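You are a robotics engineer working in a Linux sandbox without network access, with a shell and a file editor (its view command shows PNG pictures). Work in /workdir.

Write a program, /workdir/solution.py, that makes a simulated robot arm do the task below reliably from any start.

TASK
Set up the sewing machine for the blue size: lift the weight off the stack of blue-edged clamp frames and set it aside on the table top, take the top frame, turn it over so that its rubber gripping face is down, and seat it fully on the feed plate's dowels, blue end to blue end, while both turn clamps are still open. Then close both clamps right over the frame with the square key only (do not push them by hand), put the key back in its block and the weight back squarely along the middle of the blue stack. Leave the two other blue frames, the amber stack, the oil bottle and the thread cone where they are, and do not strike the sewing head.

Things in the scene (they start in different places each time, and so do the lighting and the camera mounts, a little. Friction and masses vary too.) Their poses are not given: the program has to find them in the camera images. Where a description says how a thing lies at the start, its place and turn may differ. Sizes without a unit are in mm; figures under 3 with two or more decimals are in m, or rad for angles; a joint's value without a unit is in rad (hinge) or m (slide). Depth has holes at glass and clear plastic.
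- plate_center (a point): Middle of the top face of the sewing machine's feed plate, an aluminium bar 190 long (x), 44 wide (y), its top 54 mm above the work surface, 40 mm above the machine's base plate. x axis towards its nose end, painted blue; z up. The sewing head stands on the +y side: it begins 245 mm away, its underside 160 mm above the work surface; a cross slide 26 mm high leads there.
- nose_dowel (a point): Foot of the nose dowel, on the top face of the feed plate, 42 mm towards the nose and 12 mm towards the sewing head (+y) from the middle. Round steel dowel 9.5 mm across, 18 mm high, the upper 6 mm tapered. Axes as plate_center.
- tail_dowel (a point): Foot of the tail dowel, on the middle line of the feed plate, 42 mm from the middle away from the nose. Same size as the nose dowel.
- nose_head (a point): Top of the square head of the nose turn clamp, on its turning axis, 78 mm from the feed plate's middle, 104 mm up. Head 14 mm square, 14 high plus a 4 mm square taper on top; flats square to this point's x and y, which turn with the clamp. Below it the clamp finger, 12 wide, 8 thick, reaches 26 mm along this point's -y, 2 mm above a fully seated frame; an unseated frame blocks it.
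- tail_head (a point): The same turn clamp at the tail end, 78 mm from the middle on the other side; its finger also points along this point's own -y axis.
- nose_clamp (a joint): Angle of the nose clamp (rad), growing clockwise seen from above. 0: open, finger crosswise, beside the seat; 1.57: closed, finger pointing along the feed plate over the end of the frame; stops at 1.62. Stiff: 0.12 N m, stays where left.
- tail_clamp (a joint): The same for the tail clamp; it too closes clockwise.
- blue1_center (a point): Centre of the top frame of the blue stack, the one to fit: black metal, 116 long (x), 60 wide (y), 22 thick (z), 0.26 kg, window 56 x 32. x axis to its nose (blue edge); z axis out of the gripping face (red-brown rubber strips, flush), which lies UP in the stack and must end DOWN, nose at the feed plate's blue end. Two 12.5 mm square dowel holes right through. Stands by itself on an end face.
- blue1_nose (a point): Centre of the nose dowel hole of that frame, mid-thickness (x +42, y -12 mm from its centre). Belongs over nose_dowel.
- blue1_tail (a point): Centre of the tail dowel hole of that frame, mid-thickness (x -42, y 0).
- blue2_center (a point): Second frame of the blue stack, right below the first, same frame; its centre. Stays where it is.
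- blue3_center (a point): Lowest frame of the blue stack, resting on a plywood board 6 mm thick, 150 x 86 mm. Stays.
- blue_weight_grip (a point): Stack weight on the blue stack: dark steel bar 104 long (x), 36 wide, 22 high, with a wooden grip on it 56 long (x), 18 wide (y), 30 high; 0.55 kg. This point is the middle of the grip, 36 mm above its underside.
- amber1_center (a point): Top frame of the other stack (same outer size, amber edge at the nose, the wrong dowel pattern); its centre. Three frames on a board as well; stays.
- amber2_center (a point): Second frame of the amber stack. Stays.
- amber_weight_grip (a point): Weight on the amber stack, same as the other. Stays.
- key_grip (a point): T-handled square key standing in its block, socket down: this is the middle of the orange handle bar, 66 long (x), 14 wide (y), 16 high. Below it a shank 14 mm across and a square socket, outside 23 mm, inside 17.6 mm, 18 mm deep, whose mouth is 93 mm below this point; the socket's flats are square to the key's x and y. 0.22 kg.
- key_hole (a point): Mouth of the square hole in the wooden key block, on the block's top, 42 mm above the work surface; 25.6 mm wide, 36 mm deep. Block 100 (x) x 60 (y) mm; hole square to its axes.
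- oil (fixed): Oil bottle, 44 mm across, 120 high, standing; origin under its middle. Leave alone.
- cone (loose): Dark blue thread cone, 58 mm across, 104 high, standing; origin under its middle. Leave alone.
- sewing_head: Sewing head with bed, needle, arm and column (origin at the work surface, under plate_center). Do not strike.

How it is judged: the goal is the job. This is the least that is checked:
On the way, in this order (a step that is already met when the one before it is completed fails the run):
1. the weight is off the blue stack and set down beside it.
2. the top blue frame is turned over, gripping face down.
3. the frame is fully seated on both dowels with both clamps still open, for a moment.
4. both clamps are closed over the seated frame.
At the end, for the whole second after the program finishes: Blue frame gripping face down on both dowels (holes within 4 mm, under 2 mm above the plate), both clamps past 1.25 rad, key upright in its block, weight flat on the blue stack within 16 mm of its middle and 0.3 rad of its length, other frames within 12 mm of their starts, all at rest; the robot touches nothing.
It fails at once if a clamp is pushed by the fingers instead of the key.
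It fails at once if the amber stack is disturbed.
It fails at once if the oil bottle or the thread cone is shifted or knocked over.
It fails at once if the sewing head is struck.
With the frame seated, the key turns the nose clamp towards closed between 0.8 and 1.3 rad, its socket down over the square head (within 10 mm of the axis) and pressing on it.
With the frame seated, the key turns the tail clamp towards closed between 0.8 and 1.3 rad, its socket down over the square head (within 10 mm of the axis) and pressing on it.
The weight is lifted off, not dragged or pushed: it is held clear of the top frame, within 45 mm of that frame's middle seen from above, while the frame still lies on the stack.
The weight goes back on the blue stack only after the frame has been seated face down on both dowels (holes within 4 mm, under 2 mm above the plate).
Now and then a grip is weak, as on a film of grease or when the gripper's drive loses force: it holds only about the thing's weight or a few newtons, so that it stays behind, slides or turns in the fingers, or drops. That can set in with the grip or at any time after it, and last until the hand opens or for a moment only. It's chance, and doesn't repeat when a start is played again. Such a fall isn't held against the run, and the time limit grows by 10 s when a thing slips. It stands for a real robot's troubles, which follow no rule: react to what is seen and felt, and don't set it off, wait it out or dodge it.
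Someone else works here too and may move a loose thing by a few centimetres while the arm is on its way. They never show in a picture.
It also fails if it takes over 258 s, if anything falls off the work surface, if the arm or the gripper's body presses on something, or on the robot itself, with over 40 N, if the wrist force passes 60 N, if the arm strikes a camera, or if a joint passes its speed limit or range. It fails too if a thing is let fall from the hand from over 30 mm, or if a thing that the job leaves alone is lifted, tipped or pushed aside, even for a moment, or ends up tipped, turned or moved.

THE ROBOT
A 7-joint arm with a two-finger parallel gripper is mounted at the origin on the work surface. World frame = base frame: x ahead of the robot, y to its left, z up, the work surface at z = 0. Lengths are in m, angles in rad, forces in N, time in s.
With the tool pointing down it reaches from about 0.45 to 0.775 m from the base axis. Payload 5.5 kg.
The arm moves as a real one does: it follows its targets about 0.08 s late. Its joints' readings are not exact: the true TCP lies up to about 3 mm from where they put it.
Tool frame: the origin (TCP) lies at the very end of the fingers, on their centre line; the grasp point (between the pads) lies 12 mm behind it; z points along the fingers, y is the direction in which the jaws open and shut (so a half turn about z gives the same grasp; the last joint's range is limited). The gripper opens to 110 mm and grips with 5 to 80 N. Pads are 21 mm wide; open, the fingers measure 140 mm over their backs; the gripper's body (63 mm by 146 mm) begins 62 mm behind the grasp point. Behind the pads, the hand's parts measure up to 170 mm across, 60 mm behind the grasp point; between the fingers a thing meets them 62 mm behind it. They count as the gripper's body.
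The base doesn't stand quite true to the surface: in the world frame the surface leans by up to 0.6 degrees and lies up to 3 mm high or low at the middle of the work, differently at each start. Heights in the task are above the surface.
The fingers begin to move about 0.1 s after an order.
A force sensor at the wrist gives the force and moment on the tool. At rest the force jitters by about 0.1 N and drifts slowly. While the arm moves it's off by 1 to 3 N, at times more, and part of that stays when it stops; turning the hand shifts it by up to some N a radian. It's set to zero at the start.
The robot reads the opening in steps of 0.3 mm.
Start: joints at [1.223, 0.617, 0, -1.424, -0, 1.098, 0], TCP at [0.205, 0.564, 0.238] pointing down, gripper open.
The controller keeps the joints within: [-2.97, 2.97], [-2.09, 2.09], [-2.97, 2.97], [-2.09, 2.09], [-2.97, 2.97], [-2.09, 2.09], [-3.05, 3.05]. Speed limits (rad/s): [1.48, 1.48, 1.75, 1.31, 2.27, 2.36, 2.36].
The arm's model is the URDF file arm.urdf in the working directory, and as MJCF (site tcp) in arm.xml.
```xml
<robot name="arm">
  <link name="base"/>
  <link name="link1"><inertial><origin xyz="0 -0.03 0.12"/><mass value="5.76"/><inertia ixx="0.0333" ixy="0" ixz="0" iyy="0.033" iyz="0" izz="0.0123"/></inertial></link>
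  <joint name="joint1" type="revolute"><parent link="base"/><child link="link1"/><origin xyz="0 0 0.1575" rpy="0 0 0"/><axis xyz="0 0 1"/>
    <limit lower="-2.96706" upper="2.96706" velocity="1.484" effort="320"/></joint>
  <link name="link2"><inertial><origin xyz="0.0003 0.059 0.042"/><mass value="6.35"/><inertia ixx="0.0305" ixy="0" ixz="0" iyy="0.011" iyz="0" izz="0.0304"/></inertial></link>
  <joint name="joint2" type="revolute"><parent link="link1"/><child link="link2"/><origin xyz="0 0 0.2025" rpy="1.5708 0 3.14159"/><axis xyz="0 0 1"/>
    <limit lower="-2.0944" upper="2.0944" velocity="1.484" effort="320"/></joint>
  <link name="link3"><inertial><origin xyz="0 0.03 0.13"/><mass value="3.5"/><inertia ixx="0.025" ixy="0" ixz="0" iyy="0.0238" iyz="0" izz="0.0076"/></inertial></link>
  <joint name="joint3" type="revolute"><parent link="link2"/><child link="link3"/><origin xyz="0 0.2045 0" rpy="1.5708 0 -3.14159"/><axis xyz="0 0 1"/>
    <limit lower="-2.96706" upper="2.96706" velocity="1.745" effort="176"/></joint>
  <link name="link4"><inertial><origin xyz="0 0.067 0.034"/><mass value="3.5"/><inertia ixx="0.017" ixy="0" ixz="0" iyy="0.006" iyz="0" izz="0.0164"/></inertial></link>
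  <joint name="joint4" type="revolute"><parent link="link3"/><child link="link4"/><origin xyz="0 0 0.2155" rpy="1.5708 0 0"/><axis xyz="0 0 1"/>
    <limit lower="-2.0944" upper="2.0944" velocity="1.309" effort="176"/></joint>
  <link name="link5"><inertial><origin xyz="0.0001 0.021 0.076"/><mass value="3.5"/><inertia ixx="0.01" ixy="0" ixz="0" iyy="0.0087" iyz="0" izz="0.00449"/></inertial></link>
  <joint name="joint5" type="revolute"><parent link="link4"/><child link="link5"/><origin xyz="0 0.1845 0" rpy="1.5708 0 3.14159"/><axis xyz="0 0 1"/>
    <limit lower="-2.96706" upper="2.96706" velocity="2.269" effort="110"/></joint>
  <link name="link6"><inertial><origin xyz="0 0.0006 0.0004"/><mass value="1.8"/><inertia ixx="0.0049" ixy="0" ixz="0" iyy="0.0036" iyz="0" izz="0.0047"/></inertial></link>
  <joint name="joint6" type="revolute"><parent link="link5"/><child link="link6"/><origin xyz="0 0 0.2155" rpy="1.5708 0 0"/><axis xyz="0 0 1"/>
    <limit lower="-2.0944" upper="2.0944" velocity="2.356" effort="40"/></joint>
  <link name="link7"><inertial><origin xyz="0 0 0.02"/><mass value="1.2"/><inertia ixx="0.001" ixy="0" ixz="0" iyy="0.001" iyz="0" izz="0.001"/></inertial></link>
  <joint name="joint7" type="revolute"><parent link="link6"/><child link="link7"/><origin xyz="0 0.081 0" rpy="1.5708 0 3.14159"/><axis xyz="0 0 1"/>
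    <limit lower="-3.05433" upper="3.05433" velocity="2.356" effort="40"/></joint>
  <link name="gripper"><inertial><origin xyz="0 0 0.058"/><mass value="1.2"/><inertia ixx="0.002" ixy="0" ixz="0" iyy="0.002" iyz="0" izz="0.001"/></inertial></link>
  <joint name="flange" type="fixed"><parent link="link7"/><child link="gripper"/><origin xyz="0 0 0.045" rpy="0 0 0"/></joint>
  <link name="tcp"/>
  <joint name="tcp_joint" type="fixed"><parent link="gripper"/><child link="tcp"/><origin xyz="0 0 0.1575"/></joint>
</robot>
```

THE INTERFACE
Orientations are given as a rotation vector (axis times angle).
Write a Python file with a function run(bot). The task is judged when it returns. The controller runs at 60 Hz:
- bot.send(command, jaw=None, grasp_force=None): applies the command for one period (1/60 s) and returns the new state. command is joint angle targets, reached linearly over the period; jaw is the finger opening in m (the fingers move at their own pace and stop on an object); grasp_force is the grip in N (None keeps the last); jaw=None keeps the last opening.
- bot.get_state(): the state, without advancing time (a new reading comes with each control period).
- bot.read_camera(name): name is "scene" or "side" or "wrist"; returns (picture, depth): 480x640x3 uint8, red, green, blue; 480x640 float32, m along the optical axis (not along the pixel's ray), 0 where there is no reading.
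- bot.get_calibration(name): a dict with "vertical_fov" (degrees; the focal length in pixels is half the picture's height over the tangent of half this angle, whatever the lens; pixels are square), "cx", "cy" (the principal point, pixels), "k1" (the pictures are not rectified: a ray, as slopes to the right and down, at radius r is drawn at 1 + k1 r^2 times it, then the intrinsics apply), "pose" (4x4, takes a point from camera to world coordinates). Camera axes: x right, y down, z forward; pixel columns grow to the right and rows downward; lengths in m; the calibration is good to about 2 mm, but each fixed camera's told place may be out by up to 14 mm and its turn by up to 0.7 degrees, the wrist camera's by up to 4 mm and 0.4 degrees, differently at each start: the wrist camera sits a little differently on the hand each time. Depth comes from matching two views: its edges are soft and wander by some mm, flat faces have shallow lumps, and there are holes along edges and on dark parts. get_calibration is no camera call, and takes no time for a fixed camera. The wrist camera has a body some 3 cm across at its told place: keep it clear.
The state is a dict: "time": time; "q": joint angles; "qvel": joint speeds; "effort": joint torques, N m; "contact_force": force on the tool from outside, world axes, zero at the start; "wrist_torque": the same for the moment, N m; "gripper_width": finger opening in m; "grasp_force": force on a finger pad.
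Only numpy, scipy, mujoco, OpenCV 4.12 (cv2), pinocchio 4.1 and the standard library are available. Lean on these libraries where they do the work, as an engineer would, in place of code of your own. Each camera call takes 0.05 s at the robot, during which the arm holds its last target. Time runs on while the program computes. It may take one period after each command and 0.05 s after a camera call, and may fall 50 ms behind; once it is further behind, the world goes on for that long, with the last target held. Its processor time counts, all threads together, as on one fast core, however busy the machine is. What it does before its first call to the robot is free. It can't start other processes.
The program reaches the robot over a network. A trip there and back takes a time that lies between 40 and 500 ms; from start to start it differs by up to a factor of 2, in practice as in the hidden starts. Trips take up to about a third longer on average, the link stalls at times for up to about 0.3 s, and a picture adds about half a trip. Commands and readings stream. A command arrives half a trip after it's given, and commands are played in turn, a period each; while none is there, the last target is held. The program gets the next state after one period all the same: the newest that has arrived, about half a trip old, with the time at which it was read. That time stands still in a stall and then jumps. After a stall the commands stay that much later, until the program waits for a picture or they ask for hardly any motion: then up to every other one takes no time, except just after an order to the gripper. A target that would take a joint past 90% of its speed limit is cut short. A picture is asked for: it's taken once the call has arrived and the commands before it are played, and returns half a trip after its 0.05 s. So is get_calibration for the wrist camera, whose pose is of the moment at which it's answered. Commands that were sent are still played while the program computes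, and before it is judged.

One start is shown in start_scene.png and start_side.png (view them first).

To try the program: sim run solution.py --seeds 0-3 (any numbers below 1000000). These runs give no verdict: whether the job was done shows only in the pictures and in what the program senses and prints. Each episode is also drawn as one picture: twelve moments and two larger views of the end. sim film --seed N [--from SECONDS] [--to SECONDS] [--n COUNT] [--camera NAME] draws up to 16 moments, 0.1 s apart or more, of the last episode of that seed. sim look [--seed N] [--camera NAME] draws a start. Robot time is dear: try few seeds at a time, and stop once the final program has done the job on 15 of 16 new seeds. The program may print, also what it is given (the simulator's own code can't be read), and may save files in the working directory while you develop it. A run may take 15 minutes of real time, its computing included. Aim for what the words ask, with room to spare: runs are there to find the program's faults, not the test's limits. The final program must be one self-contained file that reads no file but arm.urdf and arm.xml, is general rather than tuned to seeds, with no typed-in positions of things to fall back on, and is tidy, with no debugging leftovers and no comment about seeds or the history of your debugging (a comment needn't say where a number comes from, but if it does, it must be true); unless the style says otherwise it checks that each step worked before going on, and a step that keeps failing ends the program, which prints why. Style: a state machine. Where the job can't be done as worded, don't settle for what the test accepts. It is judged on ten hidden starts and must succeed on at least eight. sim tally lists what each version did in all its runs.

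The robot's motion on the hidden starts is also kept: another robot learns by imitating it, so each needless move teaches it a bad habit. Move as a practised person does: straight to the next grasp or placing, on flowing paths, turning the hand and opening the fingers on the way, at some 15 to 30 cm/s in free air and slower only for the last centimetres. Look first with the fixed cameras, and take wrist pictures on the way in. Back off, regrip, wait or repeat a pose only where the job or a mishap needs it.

```bash
cd /workdir; ls -la; cat arm.xml; sim --help; nproc
```

View /workdir/start_scene.png

View /workdir/start_side.png

```text
total 804
drwxr-xr-x  3 agent agent   4096 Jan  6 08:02 .
drwxr-xr-x 23 root  root    4096 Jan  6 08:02 ..
-rw-r--r--  1 agent agent   3287 Jan  1  1970 arm.urdf
-rw-r--r--  1 agent agent   2241 Jan  1  1970 arm.xml
drwxr-xr-x  2 agent agent   4096 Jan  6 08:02 pics
-rw-r--r--  1 agent agent 416582 Jan  1  1970 start_scene.png
-rw-r--r--  1 agent agent 384726 Jan  1  1970 start_side.png
<mujoco model="arm">
  <compiler angle="radian" eulerseq="XYZ"/>
  <worldbody>
    <body name="link1" pos="0 0 0.1575" euler="0 0 0">
      <joint name="joint1" axis="0 0 1" range="-2.96706 2.96706" armature="6.61"/>
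      <inertial pos="0 -0.03 0.12" mass="5.76" fullinertia="0.0333 0.033 0.0123 0 0 0"/>
      <body name="link2" pos="0 0 0.2025" euler="1.5708 0 3.14159">
        <joint name="joint2" axis="0 0 1" range="-2.0944 2.0944" armature="6.61"/>
        <inertial pos="0.0003 0.059 0.042" mass="6.35" fullinertia="0.0305 0.011 0.0304 0 0 0"/>
        <body name="link3" pos="0 0.2045 0" euler="1.5708 0 -3.14159">
          <joint name="joint3" axis="0 0 1" range="-2.96706 2.96706" armature="3.13"/>
          <inertial pos="0 0.03 0.13" mass="3.5" fullinertia="0.025 0.0238 0.0076 0 0 0"/>
          <body name="link4" pos="0 0 0.2155" euler="1.5708 0 0">
            <joint name="joint4" axis="0 0 1" range="-2.0944 2.0944" armature="3.13"/>
            <inertial pos="0 0.067 0.034" mass="3.5" fullinertia="0.017 0.006 0.0164 0 0 0"/>
            <body name="link5" pos="0 0.1845 0" euler="1.5708 0 3.14159">
              <joint name="joint5" axis="0 0 1" range="-2.96706 2.96706" armature="1.76"/>
              <inertial pos="0.0001 0.021 0.076" mass="3.5" fullinertia="0.01 0.0087 0.00449 0 0 0"/>
              <body name="link6" pos="0 0 0.2155" euler="1.5708 0 0">
                <joint name="joint6" axis="0 0 1" range="-2.0944 2.0944" armature="0.514"/>
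                <inertial pos="0 0.0006 0.0004" mass="1.8" fullinertia="0.0049 0.0036 0.0047 0 0 0"/>
                <body name="link7" pos="0 0.081 0" euler="1.5708 0 3.14159">
                  <joint name="joint7" axis="0 0 1" range="-3.05433 3.05433" armature="0.504"/>
                  <inertial pos="0 0 0.02" mass="1.2" fullinertia="0.001 0.001 0.001 0 0 0"/>
                  <body name="gripper" pos="0 0 0.045" euler="0 0 0">
                    <inertial pos="0 0 0.058" mass="1.2" diaginertia="0.002 0.002 0.001"/>
                    <site name="tcp" pos="0 0 0.1575"/>
                  </body>
                </body>
              </body>
            </body>
          </body>
        </body>
      </body>
    </body>
  </worldbody>
</mujoco>usage: sim [-h] {run,look,film,tally} ...

positional arguments:
  {run,look,film,tally}

options:
  -h, --help            show this help message and exit
4
```

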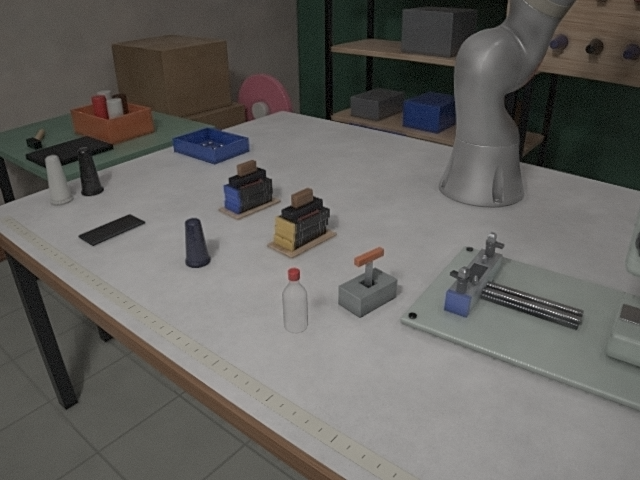

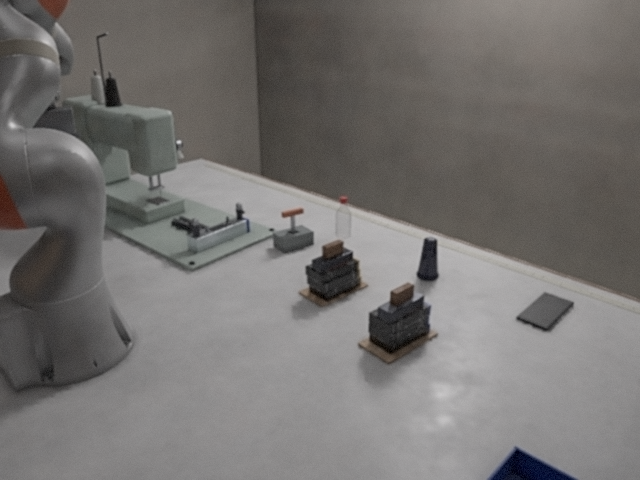

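```bash
cd /workdir; for c in run look film tally; do sim $c --help; done; ls pics; sim tally; python3 -c "import matplotlib; print(matplotlib.__version__)"; python3 -V; pip list 2>/dev/null
```

```bash
cd /workdir; for s in 1 2 3 4 5 6; do sim look --seed $s; done; sim look --seed 1 --camera wrist; ls pics
```

```text
usage: sim run [-h] [--seeds SEEDS] [--film] program

positional arguments:
  program

options:
  -h, --help     show this help message and exit
  --seeds SEEDS
  --film
usage: sim look [-h] [--seed SEED] [--camera CAMERA]

options:
  -h, --help       show this help message and exit
  --seed SEED
  --camera CAMERA
usage: sim film [-h] [--seed SEED] [--from START] [--to STOP] [--n N]
                [--camera CAMERA]

options:
  -h, --help       show this help message and exit
  --seed SEED
  --from START
  --to STOP
  --n N
  --camera CAMERA
usage: sim tally [-h] [program]

positional arguments:
  program

options:
  -h, --help  show this help message and exit
no runs yet
Python 3.13.15
Traceback (most recent call last):
  File "<string>", line 1, in <module>
    import matplotlib; print(matplotlib.__version__)
    ^^^^^^^^^^^^^^^^^
ModuleNotFoundError: No module named 'matplotlib'
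```

```text
picture: /workdir/pics/look_1.png
picture: /workdir/pics/look_2.png
picture: /workdir/pics/look_3.png
picture: /workdir/pics/look_4.png
picture: /workdir/pics/look_5.png
picture: /workdir/pics/look_6.png
picture: /workdir/pics/look_7.png
look_1.png
look_2.png
look_3.png
look_4.png
look_5.png
look_6.png
look_7.png
```

```bash
cd /workdir; python3 -c "
import cv2,numpy as np
im=[cv2.imread(f'pics/look_{i}.png') for i in range(1,8)]
print([i.shape for i in im])
cv2.imwrite('pics/m.png',np.vstack([np.hstack(im[0:2]),np.hstack(im[2:4]),np.hstack(im[4:6])]))"
```

View /workdir/pics/m.png

View /workdir/pics/look_7.png

```text
[(480, 640, 3), (480, 640, 3), (480, 640, 3), (480, 640, 3), (480, 640, 3), (480, 640, 3), (480, 640, 3)]
```

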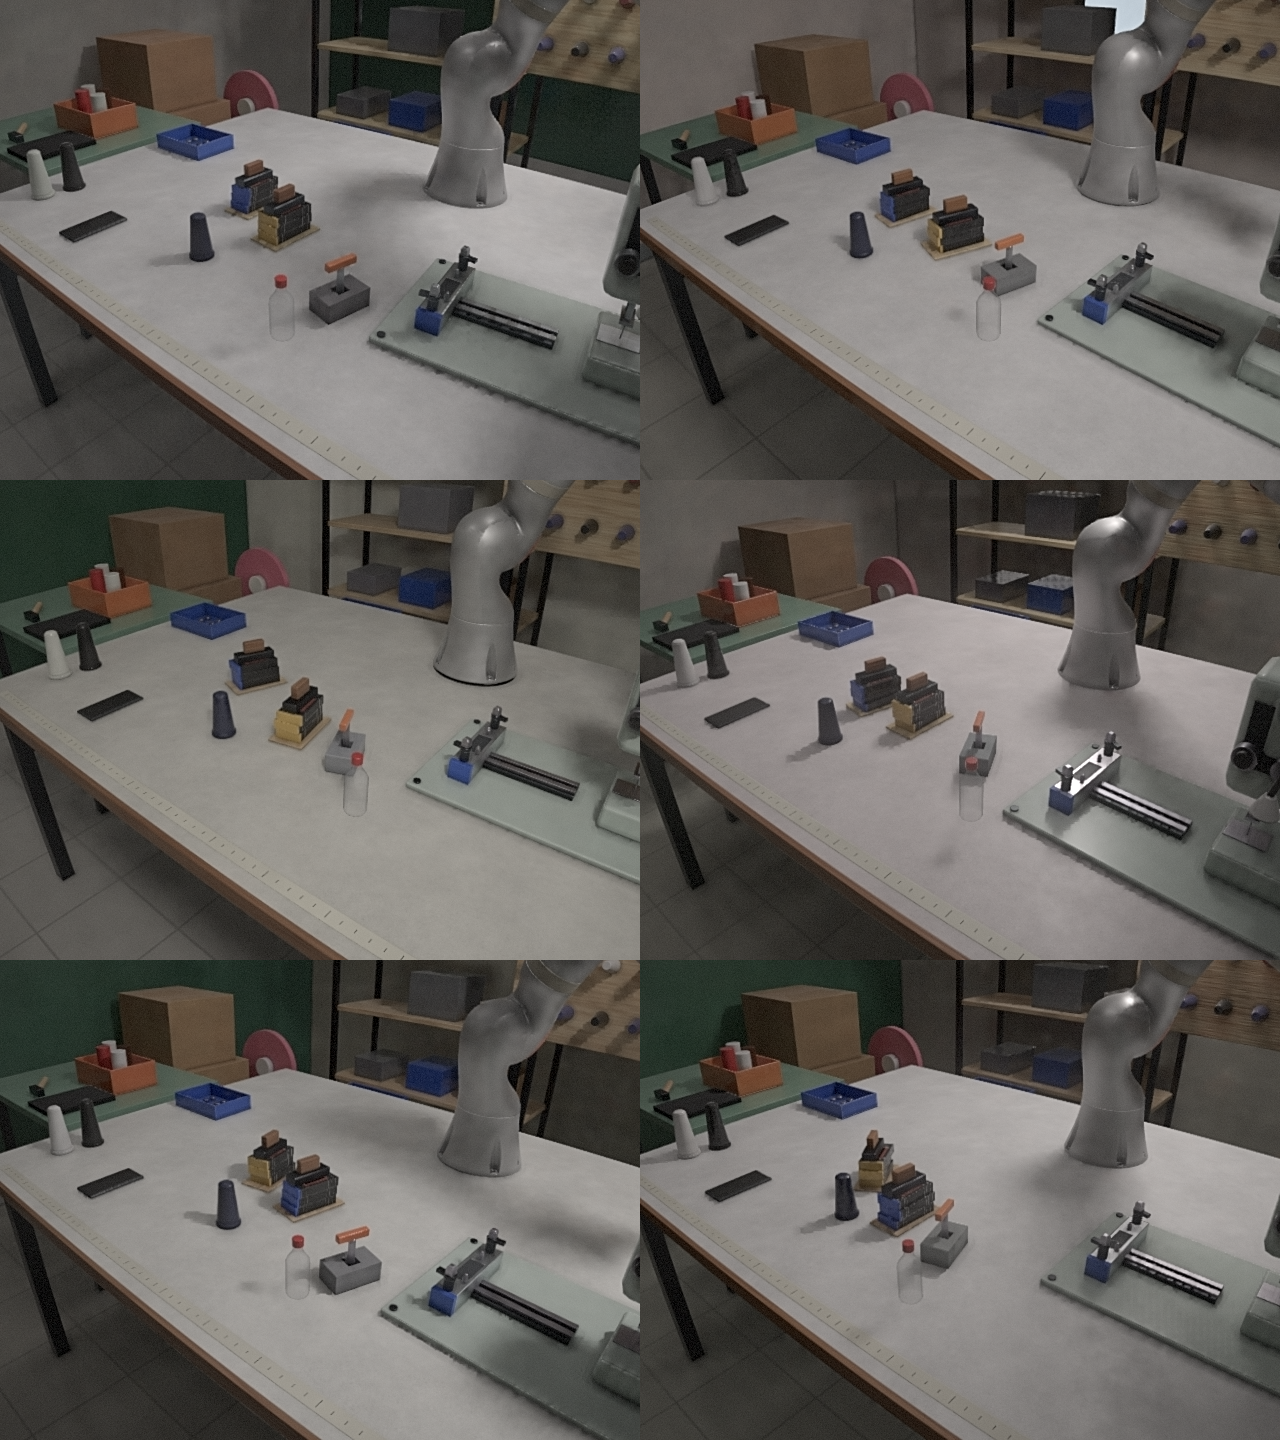

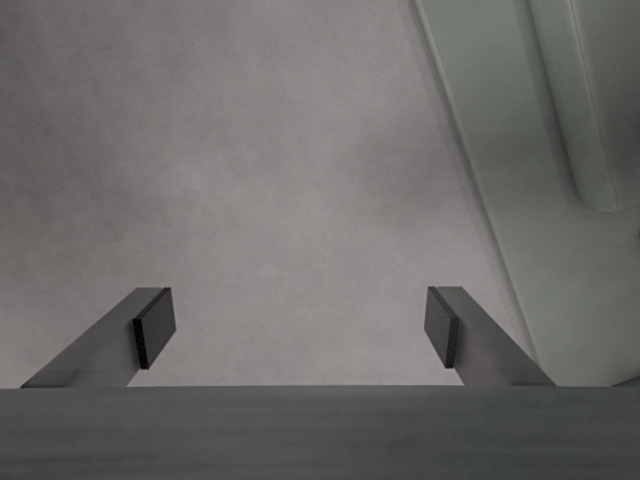

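```bash
cd /workdir; mkdir -p data dev; cat > dev/probe0.py <<'E'
import numpy as np, pickle, time, os
def run(bot):
    d={}
    s=bot.get_state(); print(s)
    for n in ("scene","side","wrist"):
        t=time.time()
        d[n]=bot.read_camera(n)+(bot.get_calibration(n),)
        print(n,bot.get_state()['time'],d[n][2])
    d['state']=bot.get_state()
    k=len([f for f in os.listdir('/workdir/data') if f.startswith('s0_')])
    pickle.dump(d,open(f'/workdir/data/s0_{k}_{os.getpid()}.pkl','wb'))
E
time sim run dev/probe0.py --seeds 0-7; ls data pics
```

```text
seed 0: ran (2.08 s)
  peaks (forces smoothed over 0.04 s; joint_speed as a share of its limit): {'wrist_N': 0.04, 'joint_speed': 0.0}
  printed:
    {'time': 0.0, 'q': array([ 1.22299140e+00,  6.17295385e-01,  1.64955040e-05, -1.42439644e+00,
           -9.98442214e-08,  1.09827848e+00,  1.63861055e-05]), 'qvel': array([-1.28402137e-03, -5.61499318e-04, -1.24266892e-03, -4.81685053e-05,
            8.30994469e-04,  2.03435009e-03,  1.43566081e-04]), 'effort': array([-1.78745468e-01, -6.03527186e+01, -5.44070618e-01,  2.46135180e+01,
           -6.44802253e-01,  3.47206320e-02,  4.15805860e-02]), 'contact_force': array([0., 0., 0.]), 'wrist_torque': array([-0.00164468, -0.00106384, -0.00247385]), 'grasp_force': 0.0, 'gripper_width': 0.11043999999999998}
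    scene 0.1583 {'vertical_fov': 49.461735938835375, 'cx': 312.6309902221806, 'cy': 236.88184528660048, 'k1': -0.1304844174913972, 'pose': array([[-0.64153203,  0.37527211, -0.66903475,  1.33721829],
           [ 0.76686131,  0.33533227, -0.547244  ,  0.51670886],
           [ 0.01898353, -0.86413142, -0.50290806,  0.63848279],
           [ 0.        ,  0.        ,  0.        ,  1.        ]])}
    side 0.4 {'vertical_fov': 49.138203624896406, 'cx': 322.8096231867895, 'cy': 232.5634457948686, 'k1': -0.10943736546011194, 'pose': array([[ 0.71483104, -0.26105173,  0.64874384, -0.22982584],
           [-0.69929605, -0.26516329,  0.66383241, -0.97005621],
           [-0.00127155, -0.92819202, -0.3720994 ,  0.57229541],
           [ 0.        ,  0.        ,  0.        ,  1.        ]])}
    wrist 0.7167 {'vertical_fov': 69.43137343228253, 'cx': 315.9150989606724, 'cy': 234.6006712575569, 'k1': 0.022748642092915394, 'pose': array([[ 9.40427250e-01, -3.26340448e-01, -9.53860532e-02,
             2.33741160e-01],
           [-3.39994910e-01, -9.02477143e-01, -2.64458819e-01,
             6.29817720e-01],
           [ 2.19876914e-04,  2.81135053e-01, -9.59668189e-01,
             3.74958265e-01],
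           [ 0.00000000e+00,  0.00000000e+00,  0.00000000e+00,
             1.00000000e+00]])}
seed 1: ran (2.04 s)
  peaks (forces smoothed over 0.04 s; joint_speed as a share of its limit): {'wrist_N': 0.03, 'joint_speed': 0.0}
  printed:
    {'time': 0.0, 'q': array([ 1.22300183e+00,  6.17304967e-01,  1.98039754e-06, -1.42440670e+00,
            2.91985247e-06,  1.09830603e+00, -4.33678735e-06]), 'qvel': array([-0.00106633, -0.00015693,  0.00126162,  0.00095664,  0.00084865,
            0.00080826,  0.00044574]), 'effort': array([-5.05204624e-01, -6.00170083e+01, -6.78611950e-01,  2.48026736e+01,
           -6.23977271e-01,  2.31788697e-02,  4.08562360e-02]), 'contact_force': array([0., 0., 0.]), 'wrist_torque': array([ 0.00244122, -0.00558541,  0.0016525 ]), 'grasp_force': 0.0, 'gripper_width': 0.11043999999999998}
    scene 0.15 {'vertical_fov': 49.461735938835375, 'cx': 312.6309902221806, 'cy': 236.88184528660048, 'k1': -0.1304844174913972, 'pose': array([[-0.62439357,  0.36833937, -0.68880968,  1.34818191],
           [ 0.78098477,  0.31017506, -0.54208323,  0.50149504],
           [ 0.01398098, -0.87642315, -0.48133875,  0.58003435],
           [ 0.        ,  0.        ,  0.        ,  1.        ]])}
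    side 0.3667 {'vertical_fov': 49.138203624896406, 'cx': 322.8096231867895, 'cy': 232.5634457948686, 'k1': -0.10943736546011194, 'pose': array([[ 0.70248834, -0.30013004,  0.6453155 , -0.22521843],
           [-0.71101089, -0.2562082 ,  0.65484416, -0.95303521],
           [-0.03120329, -0.91884673, -0.393379  ,  0.59709578],
           [ 0.        ,  0.        ,  0.        ,  1.        ]])}
    wrist 0.6917 {'vertical_fov': 69.43137343228253, 'cx': 315.9150989606724, 'cy': 234.6006712575569, 'k1': 0.022748642092915394, 'pose': array([[ 9.40427280e-01, -3.26340394e-01, -9.53859448e-02,
             2.33740509e-01],
           [-3.39994828e-01, -9.02477142e-01, -2.64458931e-01,
             6.29817946e-01],
           [ 2.19996848e-04,  2.81135121e-01, -9.59668169e-01,
             3.74956310e-01],
           [ 0.00000000e+00,  0.00000000e+00,  0.00000000e+00,
             1.00000000e+00]])}
seed 2: ran (2.05 s)
  peaks (forces smoothed over 0.04 s; joint_speed as a share of its limit): {'wrist_N': 0.02, 'joint_speed': 0.0}
  printed:
    {'time': 0.0, 'q': array([ 1.22301606e+00,  6.17305315e-01,  8.61897134e-06, -1.42439722e+00,
           -8.38414668e-06,  1.09831449e+00,  2.55325593e-06]), 'qvel': array([ 0.00065121,  0.00030773,  0.00107203, -0.00108184,  0.000514  ,
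            0.000227  ,  0.00037854]), 'effort': array([-9.78587678e-02, -6.04158904e+01, -5.51753903e-01,  2.45824398e+01,
           -6.27539772e-01,  4.43601268e-02, -7.22362848e-03]), 'contact_force': array([0., 0., 0.]), 'wrist_torque': array([ 0.00061481,  0.00320752, -0.00174694]), 'grasp_force': 0.0, 'gripper_width': 0.11043999999999998}
    scene 0.225 {'vertical_fov': 49.461735938835375, 'cx': 312.6309902221806, 'cy': 236.88184528660048, 'k1': -0.1304844174913972, 'pose': array([[-0.64119757,  0.38868839, -0.66165475,  1.35276759],
           [ 0.76726535,  0.31009921, -0.56137542,  0.52860399],
           [-0.0130215 , -0.86761732, -0.497062  ,  0.6153838 ],
           [ 0.        ,  0.        ,  0.        ,  1.        ]])}
    side 0.4167 {'vertical_fov': 49.138203624896406, 'cx': 322.8096231867895, 'cy': 232.5634457948686, 'k1': -0.10943736546011194, 'pose': array([[ 0.70144723, -0.26941346,  0.65983951, -0.23271457],
           [-0.7126842 , -0.2745967 ,  0.64550592, -0.94872328],
           [ 0.00728177, -0.92304553, -0.38462181,  0.60487049],
           [ 0.        ,  0.        ,  0.        ,  1.        ]])}
    wrist 0.7 {'vertical_fov': 69.43137343228253, 'cx': 315.9150989606724, 'cy': 234.6006712575569, 'k1': 0.022748642092915394, 'pose': array([[ 9.40427220e-01, -3.26340511e-01, -9.53861348e-02,
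             2.33741698e-01],
           [-3.39994993e-01, -9.02477107e-01, -2.64458837e-01,
             6.29819492e-01],
           [ 2.19829097e-04,  2.81135097e-01, -9.59668176e-01,
             3.74954648e-01],
           [ 0.00000000e+00,  0.00000000e+00,  0.00000000e+00,
             1.00000000e+00]])}
seed 3: ran (2.19 s)
  peaks (forces smoothed over 0.04 s; joint_speed as a share of its limit): {'wrist_N': 0.03, 'joint_speed': 0.0}
  printed:
    {'time': 0.0, 'q': array([ 1.22300557e+00,  6.17303299e-01, -1.76708074e-06, -1.42439851e+00,
            1.68989329e-05,  1.09830051e+00,  5.95129609e-06]), 'qvel': array([ 0.0003926 ,  0.00081027, -0.00085419, -0.00073728,  0.00034456,
           -0.00103636, -0.00036065]), 'effort': array([ 4.93312097e-01, -6.03606039e+01, -2.60673761e-01,  2.45556157e+01,
           -6.01656543e-01,  6.72098560e-02,  5.02780843e-02]), 'contact_force': array([0., 0., 0.]), 'wrist_torque': array([-0.00162474, -0.00225868, -0.00345392]), 'grasp_force': 0.0, 'gripper_width': 0.11043999999999998}
    scene 0.1833 {'vertical_fov': 49.461735938835375, 'cx': 312.6309902221806, 'cy': 236.88184528660048, 'k1': -0.1304844174913972, 'pose': array([[-0.63925161,  0.392881  , -0.6610612 ,  1.34956818],
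           [ 0.76887034,  0.31089803, -0.55873144,  0.51745129],
           [-0.01399234, -0.86544031, -0.50081661,  0.61896294],
           [ 0.        ,  0.        ,  0.        ,  1.        ]])}
    side 0.4333 {'vertical_fov': 49.138203624896406, 'cx': 322.8096231867895, 'cy': 232.5634457948686, 'k1': -0.10943736546011194, 'pose': array([[ 0.69960428, -0.24481879,  0.67128057, -0.25623123],
           [-0.71414461, -0.27044731,  0.64564366, -0.93698   ],
           [ 0.02348033, -0.93108647, -0.36404212,  0.5654137 ],
           [ 0.        ,  0.        ,  0.        ,  1.        ]])}
    wrist 0.8333 {'vertical_fov': 69.43137343228253, 'cx': 315.9150989606724, 'cy': 234.6006712575569, 'k1': 0.022748642092915394, 'pose': array([[ 9.40427235e-01, -3.26340583e-01, -9.53857359e-02,
             2.33741576e-01],
           [-3.39994951e-01, -9.02477324e-01, -2.64458149e-01,
             6.29818610e-01],
           [ 2.19962966e-04,  2.81134315e-01, -9.59668406e-01,
             3.74957055e-01],
           [ 0.00000000e+00,  0.00000000e+00,  0.00000000e+00,
             1.00000000e+00]])}
seed 4: ran (2.0 s)
  peaks (forces smoothed over 0.04 s; joint_speed as a share of its limit): {'wrist_N': 0.03, 'joint_speed': 0.0}
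  printed:
    {'time': 0.0, 'q': array([ 1.22300426e+00,  6.17305373e-01,  5.58696169e-06, -1.42439012e+00,
            5.07216882e-06,  1.09829980e+00, -1.69365604e-05]), 'qvel': array([-2.21388268e-04, -4.56770577e-04, -5.00471835e-04,  3.24415600e-04,
            6.20332424e-04, -5.42720832e-04,  5.90388684e-05]), 'effort': array([-3.35271107e-01, -6.00829521e+01, -6.59950563e-01,  2.47625466e+01,
           -6.65466077e-01,  6.71475468e-02, -1.81641957e-02]), 'contact_force': array([0., 0., 0.]), 'wrist_torque': array([ 0.00641537, -0.00460778,  0.00688937]), 'grasp_force': 0.0, 'gripper_width': 0.11043999999999998}
    scene 0.1583 {'vertical_fov': 49.461735938835375, 'cx': 312.6309902221806, 'cy': 236.88184528660048, 'k1': -0.1304844174913972, 'pose': array([[-0.62703616,  0.36666306, -0.68730187,  1.35602497],
           [ 0.77898488,  0.29189239, -0.55496071,  0.5429713 ],
           [-0.00286541, -0.8833782 , -0.46865206,  0.61629344],
           [ 0.        ,  0.        ,  0.        ,  1.        ]])}
    side 0.3417 {'vertical_fov': 49.138203624896406, 'cx': 322.8096231867895, 'cy': 232.5634457948686, 'k1': -0.10943736546011194, 'pose': array([[ 0.73423325, -0.27488215,  0.62075868, -0.21128157],
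           [-0.67885107, -0.28659743,  0.67603486, -0.98218123],
           [-0.00792207, -0.91776997, -0.39703341,  0.61396076],
           [ 0.        ,  0.        ,  0.        ,  1.        ]])}
    wrist 0.6333 {'vertical_fov': 69.43137343228253, 'cx': 315.9150989606724, 'cy': 234.6006712575569, 'k1': 0.022748642092915394, 'pose': array([[ 9.40427256e-01, -3.26340388e-01, -9.53862010e-02,
             2.33739736e-01],
           [-3.39994894e-01, -9.02477104e-01, -2.64458973e-01,
             6.29817414e-01],
           [ 2.19781521e-04,  2.81135248e-01, -9.59668132e-01,
             3.74956117e-01],
           [ 0.00000000e+00,  0.00000000e+00,  0.00000000e+00,
             1.00000000e+00]])}
seed 5: ran (2.23 s)
  peaks (forces smoothed over 0.04 s; joint_speed as a share of its limit): {'wrist_N': 0.04, 'joint_speed': 0.0}
  printed:
    {'time': 0.0, 'q': array([ 1.22300652e+00,  6.17294307e-01,  3.02824301e-06, -1.42441444e+00,
            7.02813477e-06,  1.09828675e+00, -1.99470100e-05]), 'qvel': array([-5.46892051e-04, -1.21999408e-03,  2.99456121e-04, -6.76387062e-05,
            5.82481936e-04, -1.25995101e-03, -6.79250989e-04]), 'effort': array([-2.07986426e-01, -6.04925006e+01, -5.74809737e-01,  2.45055718e+01,
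           -6.64581998e-01,  3.64860040e-02,  6.00155640e-02]), 'contact_force': array([0., 0., 0.]), 'wrist_torque': array([-0.00054217,  0.00145122,  0.00232633]), 'grasp_force': 0.0, 'gripper_width': 0.11043999999999998}
    scene 0.1167 {'vertical_fov': 49.461735938835375, 'cx': 312.6309902221806, 'cy': 236.88184528660048, 'k1': -0.1304844174913972, 'pose': array([[-0.65908245,  0.35013706, -0.66559324,  1.34736655],
           [ 0.75158988,  0.33829   , -0.56627955,  0.50780352],
           [ 0.02688808, -0.87347806, -0.48612047,  0.61923186],
           [ 0.        ,  0.        ,  0.        ,  1.        ]])}
    side 0.5167 {'vertical_fov': 49.138203624896406, 'cx': 322.8096231867895, 'cy': 232.5634457948686, 'k1': -0.10943736546011194, 'pose': array([[ 0.70175357, -0.27763919,  0.65609329, -0.25139792],
           [-0.71163501, -0.22996714,  0.66384541, -0.96257001],
           [-0.03342961, -0.93275484, -0.35895803,  0.591428  ],
           [ 0.        ,  0.        ,  0.        ,  1.        ]])}
    wrist 0.8667 {'vertical_fov': 69.43137343228253, 'cx': 315.9150989606724, 'cy': 234.6006712575569, 'k1': 0.022748642092915394, 'pose': array([[ 9.40427223e-01, -3.26340618e-01, -9.53857329e-02,
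             2.33742271e-01],
           [-3.39994984e-01, -9.02477375e-01, -2.64457935e-01,
             6.29819572e-01],
           [ 2.19900089e-04,  2.81134112e-01, -9.59668465e-01,
             3.74955931e-01],
           [ 0.00000000e+00,  0.00000000e+00,  0.00000000e+00,
             1.00000000e+00]])}
seed 6: ran (2.3 s)
  peaks (forces smoothed over 0.04 s; joint_speed as a share of its limit): {'wrist_N': 0.04, 'joint_speed': 0.0}
  printed:
    {'time': 0.0, 'q': array([ 1.22299055e+00,  6.17292625e-01,  2.63656960e-06, -1.42440302e+00,
           -1.19108220e-05,  1.09831254e+00, -1.89043084e-06]), 'qvel': array([ 1.13304136e-04, -8.43228906e-04, -2.88160489e-04,  3.26032158e-04,
            1.68778896e-04, -4.82190141e-05,  1.96437607e-04]), 'effort': array([-4.38918796e-01, -6.01069507e+01, -6.91468534e-01,  2.47169926e+01,
           -6.99919737e-01,  4.07261272e-02,  9.39142148e-03]), 'contact_force': array([0., 0., 0.]), 'wrist_torque': array([0.0028224 , 0.0010271 , 0.00130905]), 'grasp_force': 0.0, 'gripper_width': 0.11043999999999998}
    scene 0.175 {'vertical_fov': 49.461735938835375, 'cx': 312.6309902221806, 'cy': 236.88184528660048, 'k1': -0.1304844174913972, 'pose': array([[-0.63822257,  0.37837395, -0.67045142,  1.34509609],
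           [ 0.76982578,  0.3208436 , -0.55174963,  0.52010717],
           [ 0.00634237, -0.86826985, -0.49605165,  0.62225888],
           [ 0.        ,  0.        ,  0.        ,  1.        ]])}
    side 0.5 {'vertical_fov': 49.138203624896406, 'cx': 322.8096231867895, 'cy': 232.5634457948686, 'k1': -0.10943736546011194, 'pose': array([[ 0.72234783, -0.23656853,  0.64980685, -0.22879031],
           [-0.69103498, -0.28247905,  0.66533919, -0.95982811],
           [ 0.0261585 , -0.92964559, -0.36752526,  0.60086719],
           [ 0.        ,  0.        ,  0.        ,  1.        ]])}
    wrist 0.925 {'vertical_fov': 69.43137343228253, 'cx': 315.9150989606724, 'cy': 234.6006712575569, 'k1': 0.022748642092915394, 'pose': array([[ 9.40427215e-01, -3.26340679e-01, -9.53856056e-02,
             2.33740873e-01],
           [-3.39995006e-01, -9.02477373e-01, -2.64457910e-01,
             6.29818225e-01],
           [ 2.20023042e-04,  2.81134045e-01, -9.59668485e-01,
             3.74956542e-01],
           [ 0.00000000e+00,  0.00000000e+00,  0.00000000e+00,
             1.00000000e+00]])}
seed 7: ran (2.23 s)
  peaks (forces smoothed over 0.04 s; joint_speed as a share of its limit): {'wrist_N': 0.02, 'joint_speed': 0.0}
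  printed:
    {'time': 0.0, 'q': array([ 1.22299426e+00,  6.17305709e-01,  4.37874712e-07, -1.42441845e+00,
            5.25474867e-06,  1.09829016e+00, -2.39398372e-06]), 'qvel': array([ 1.60631922e-05,  4.48824530e-04,  9.21753801e-04, -3.32073627e-04,
            4.58353333e-04,  6.10144640e-04, -4.42047417e-04]), 'effort': array([ 1.35973221e-01, -6.05176555e+01, -5.11944552e-01,  2.45979928e+01,
           -6.44940283e-01, -2.79683637e-04,  4.48989439e-02]), 'contact_force': array([0., 0., 0.]), 'wrist_torque': array([-0.00344523,  0.00230722,  0.0062504 ]), 'grasp_force': 0.0, 'gripper_width': 0.11043999999999998}
    scene 0.1833 {'vertical_fov': 49.461735938835375, 'cx': 312.6309902221806, 'cy': 236.88184528660048, 'k1': -0.1304844174913972, 'pose': array([[-0.6345073 ,  0.3820476 , -0.67189293,  1.32642563],
           [ 0.77278445,  0.2974883 , -0.56062903,  0.50485505],
           [-0.01430669, -0.87495163, -0.48399894,  0.59805341],
           [ 0.        ,  0.        ,  0.        ,  1.        ]])}
    side 0.4667 {'vertical_fov': 49.138203624896406, 'cx': 322.8096231867895, 'cy': 232.5634457948686, 'k1': -0.10943736546011194, 'pose': array([[ 0.71779122, -0.28510148,  0.63521092, -0.25310802],
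           [-0.69558686, -0.25357531,  0.6722042 , -0.97149298],
           [-0.0305726 , -0.92434664, -0.38032697,  0.58987942],
           [ 0.        ,  0.        ,  0.        ,  1.        ]])}
    wrist 0.875 {'vertical_fov': 69.43137343228253, 'cx': 315.9150989606724, 'cy': 234.6006712575569, 'k1': 0.022748642092915394, 'pose': array([[ 9.40427306e-01, -3.26340422e-01, -9.53855915e-02,
             2.33739274e-01],
           [-3.39994755e-01, -9.02477466e-01, -2.64457917e-01,
             6.29817936e-01],
           [ 2.19961119e-04,  2.81134047e-01, -9.59668484e-01,
             3.74954357e-01],
           [ 0.00000000e+00,  0.00000000e+00,  0.00000000e+00,
             1.00000000e+00]])}
8 run
data:
s0_0_1331.pkl
s0_1_1334.pkl
s0_2_1335.pkl
s0_3_1330.pkl
s0_4_1913.pkl
s0_5_1914.pkl
s0_6_1910.pkl
s0_7_1919.pkl

pics:
look_1.png
look_2.png
look_3.png
look_4.png
look_5.png
look_6.png
look_7.png
m.png

real	0m17.066s
user	0m0.053s
sys	0m0.004s
```

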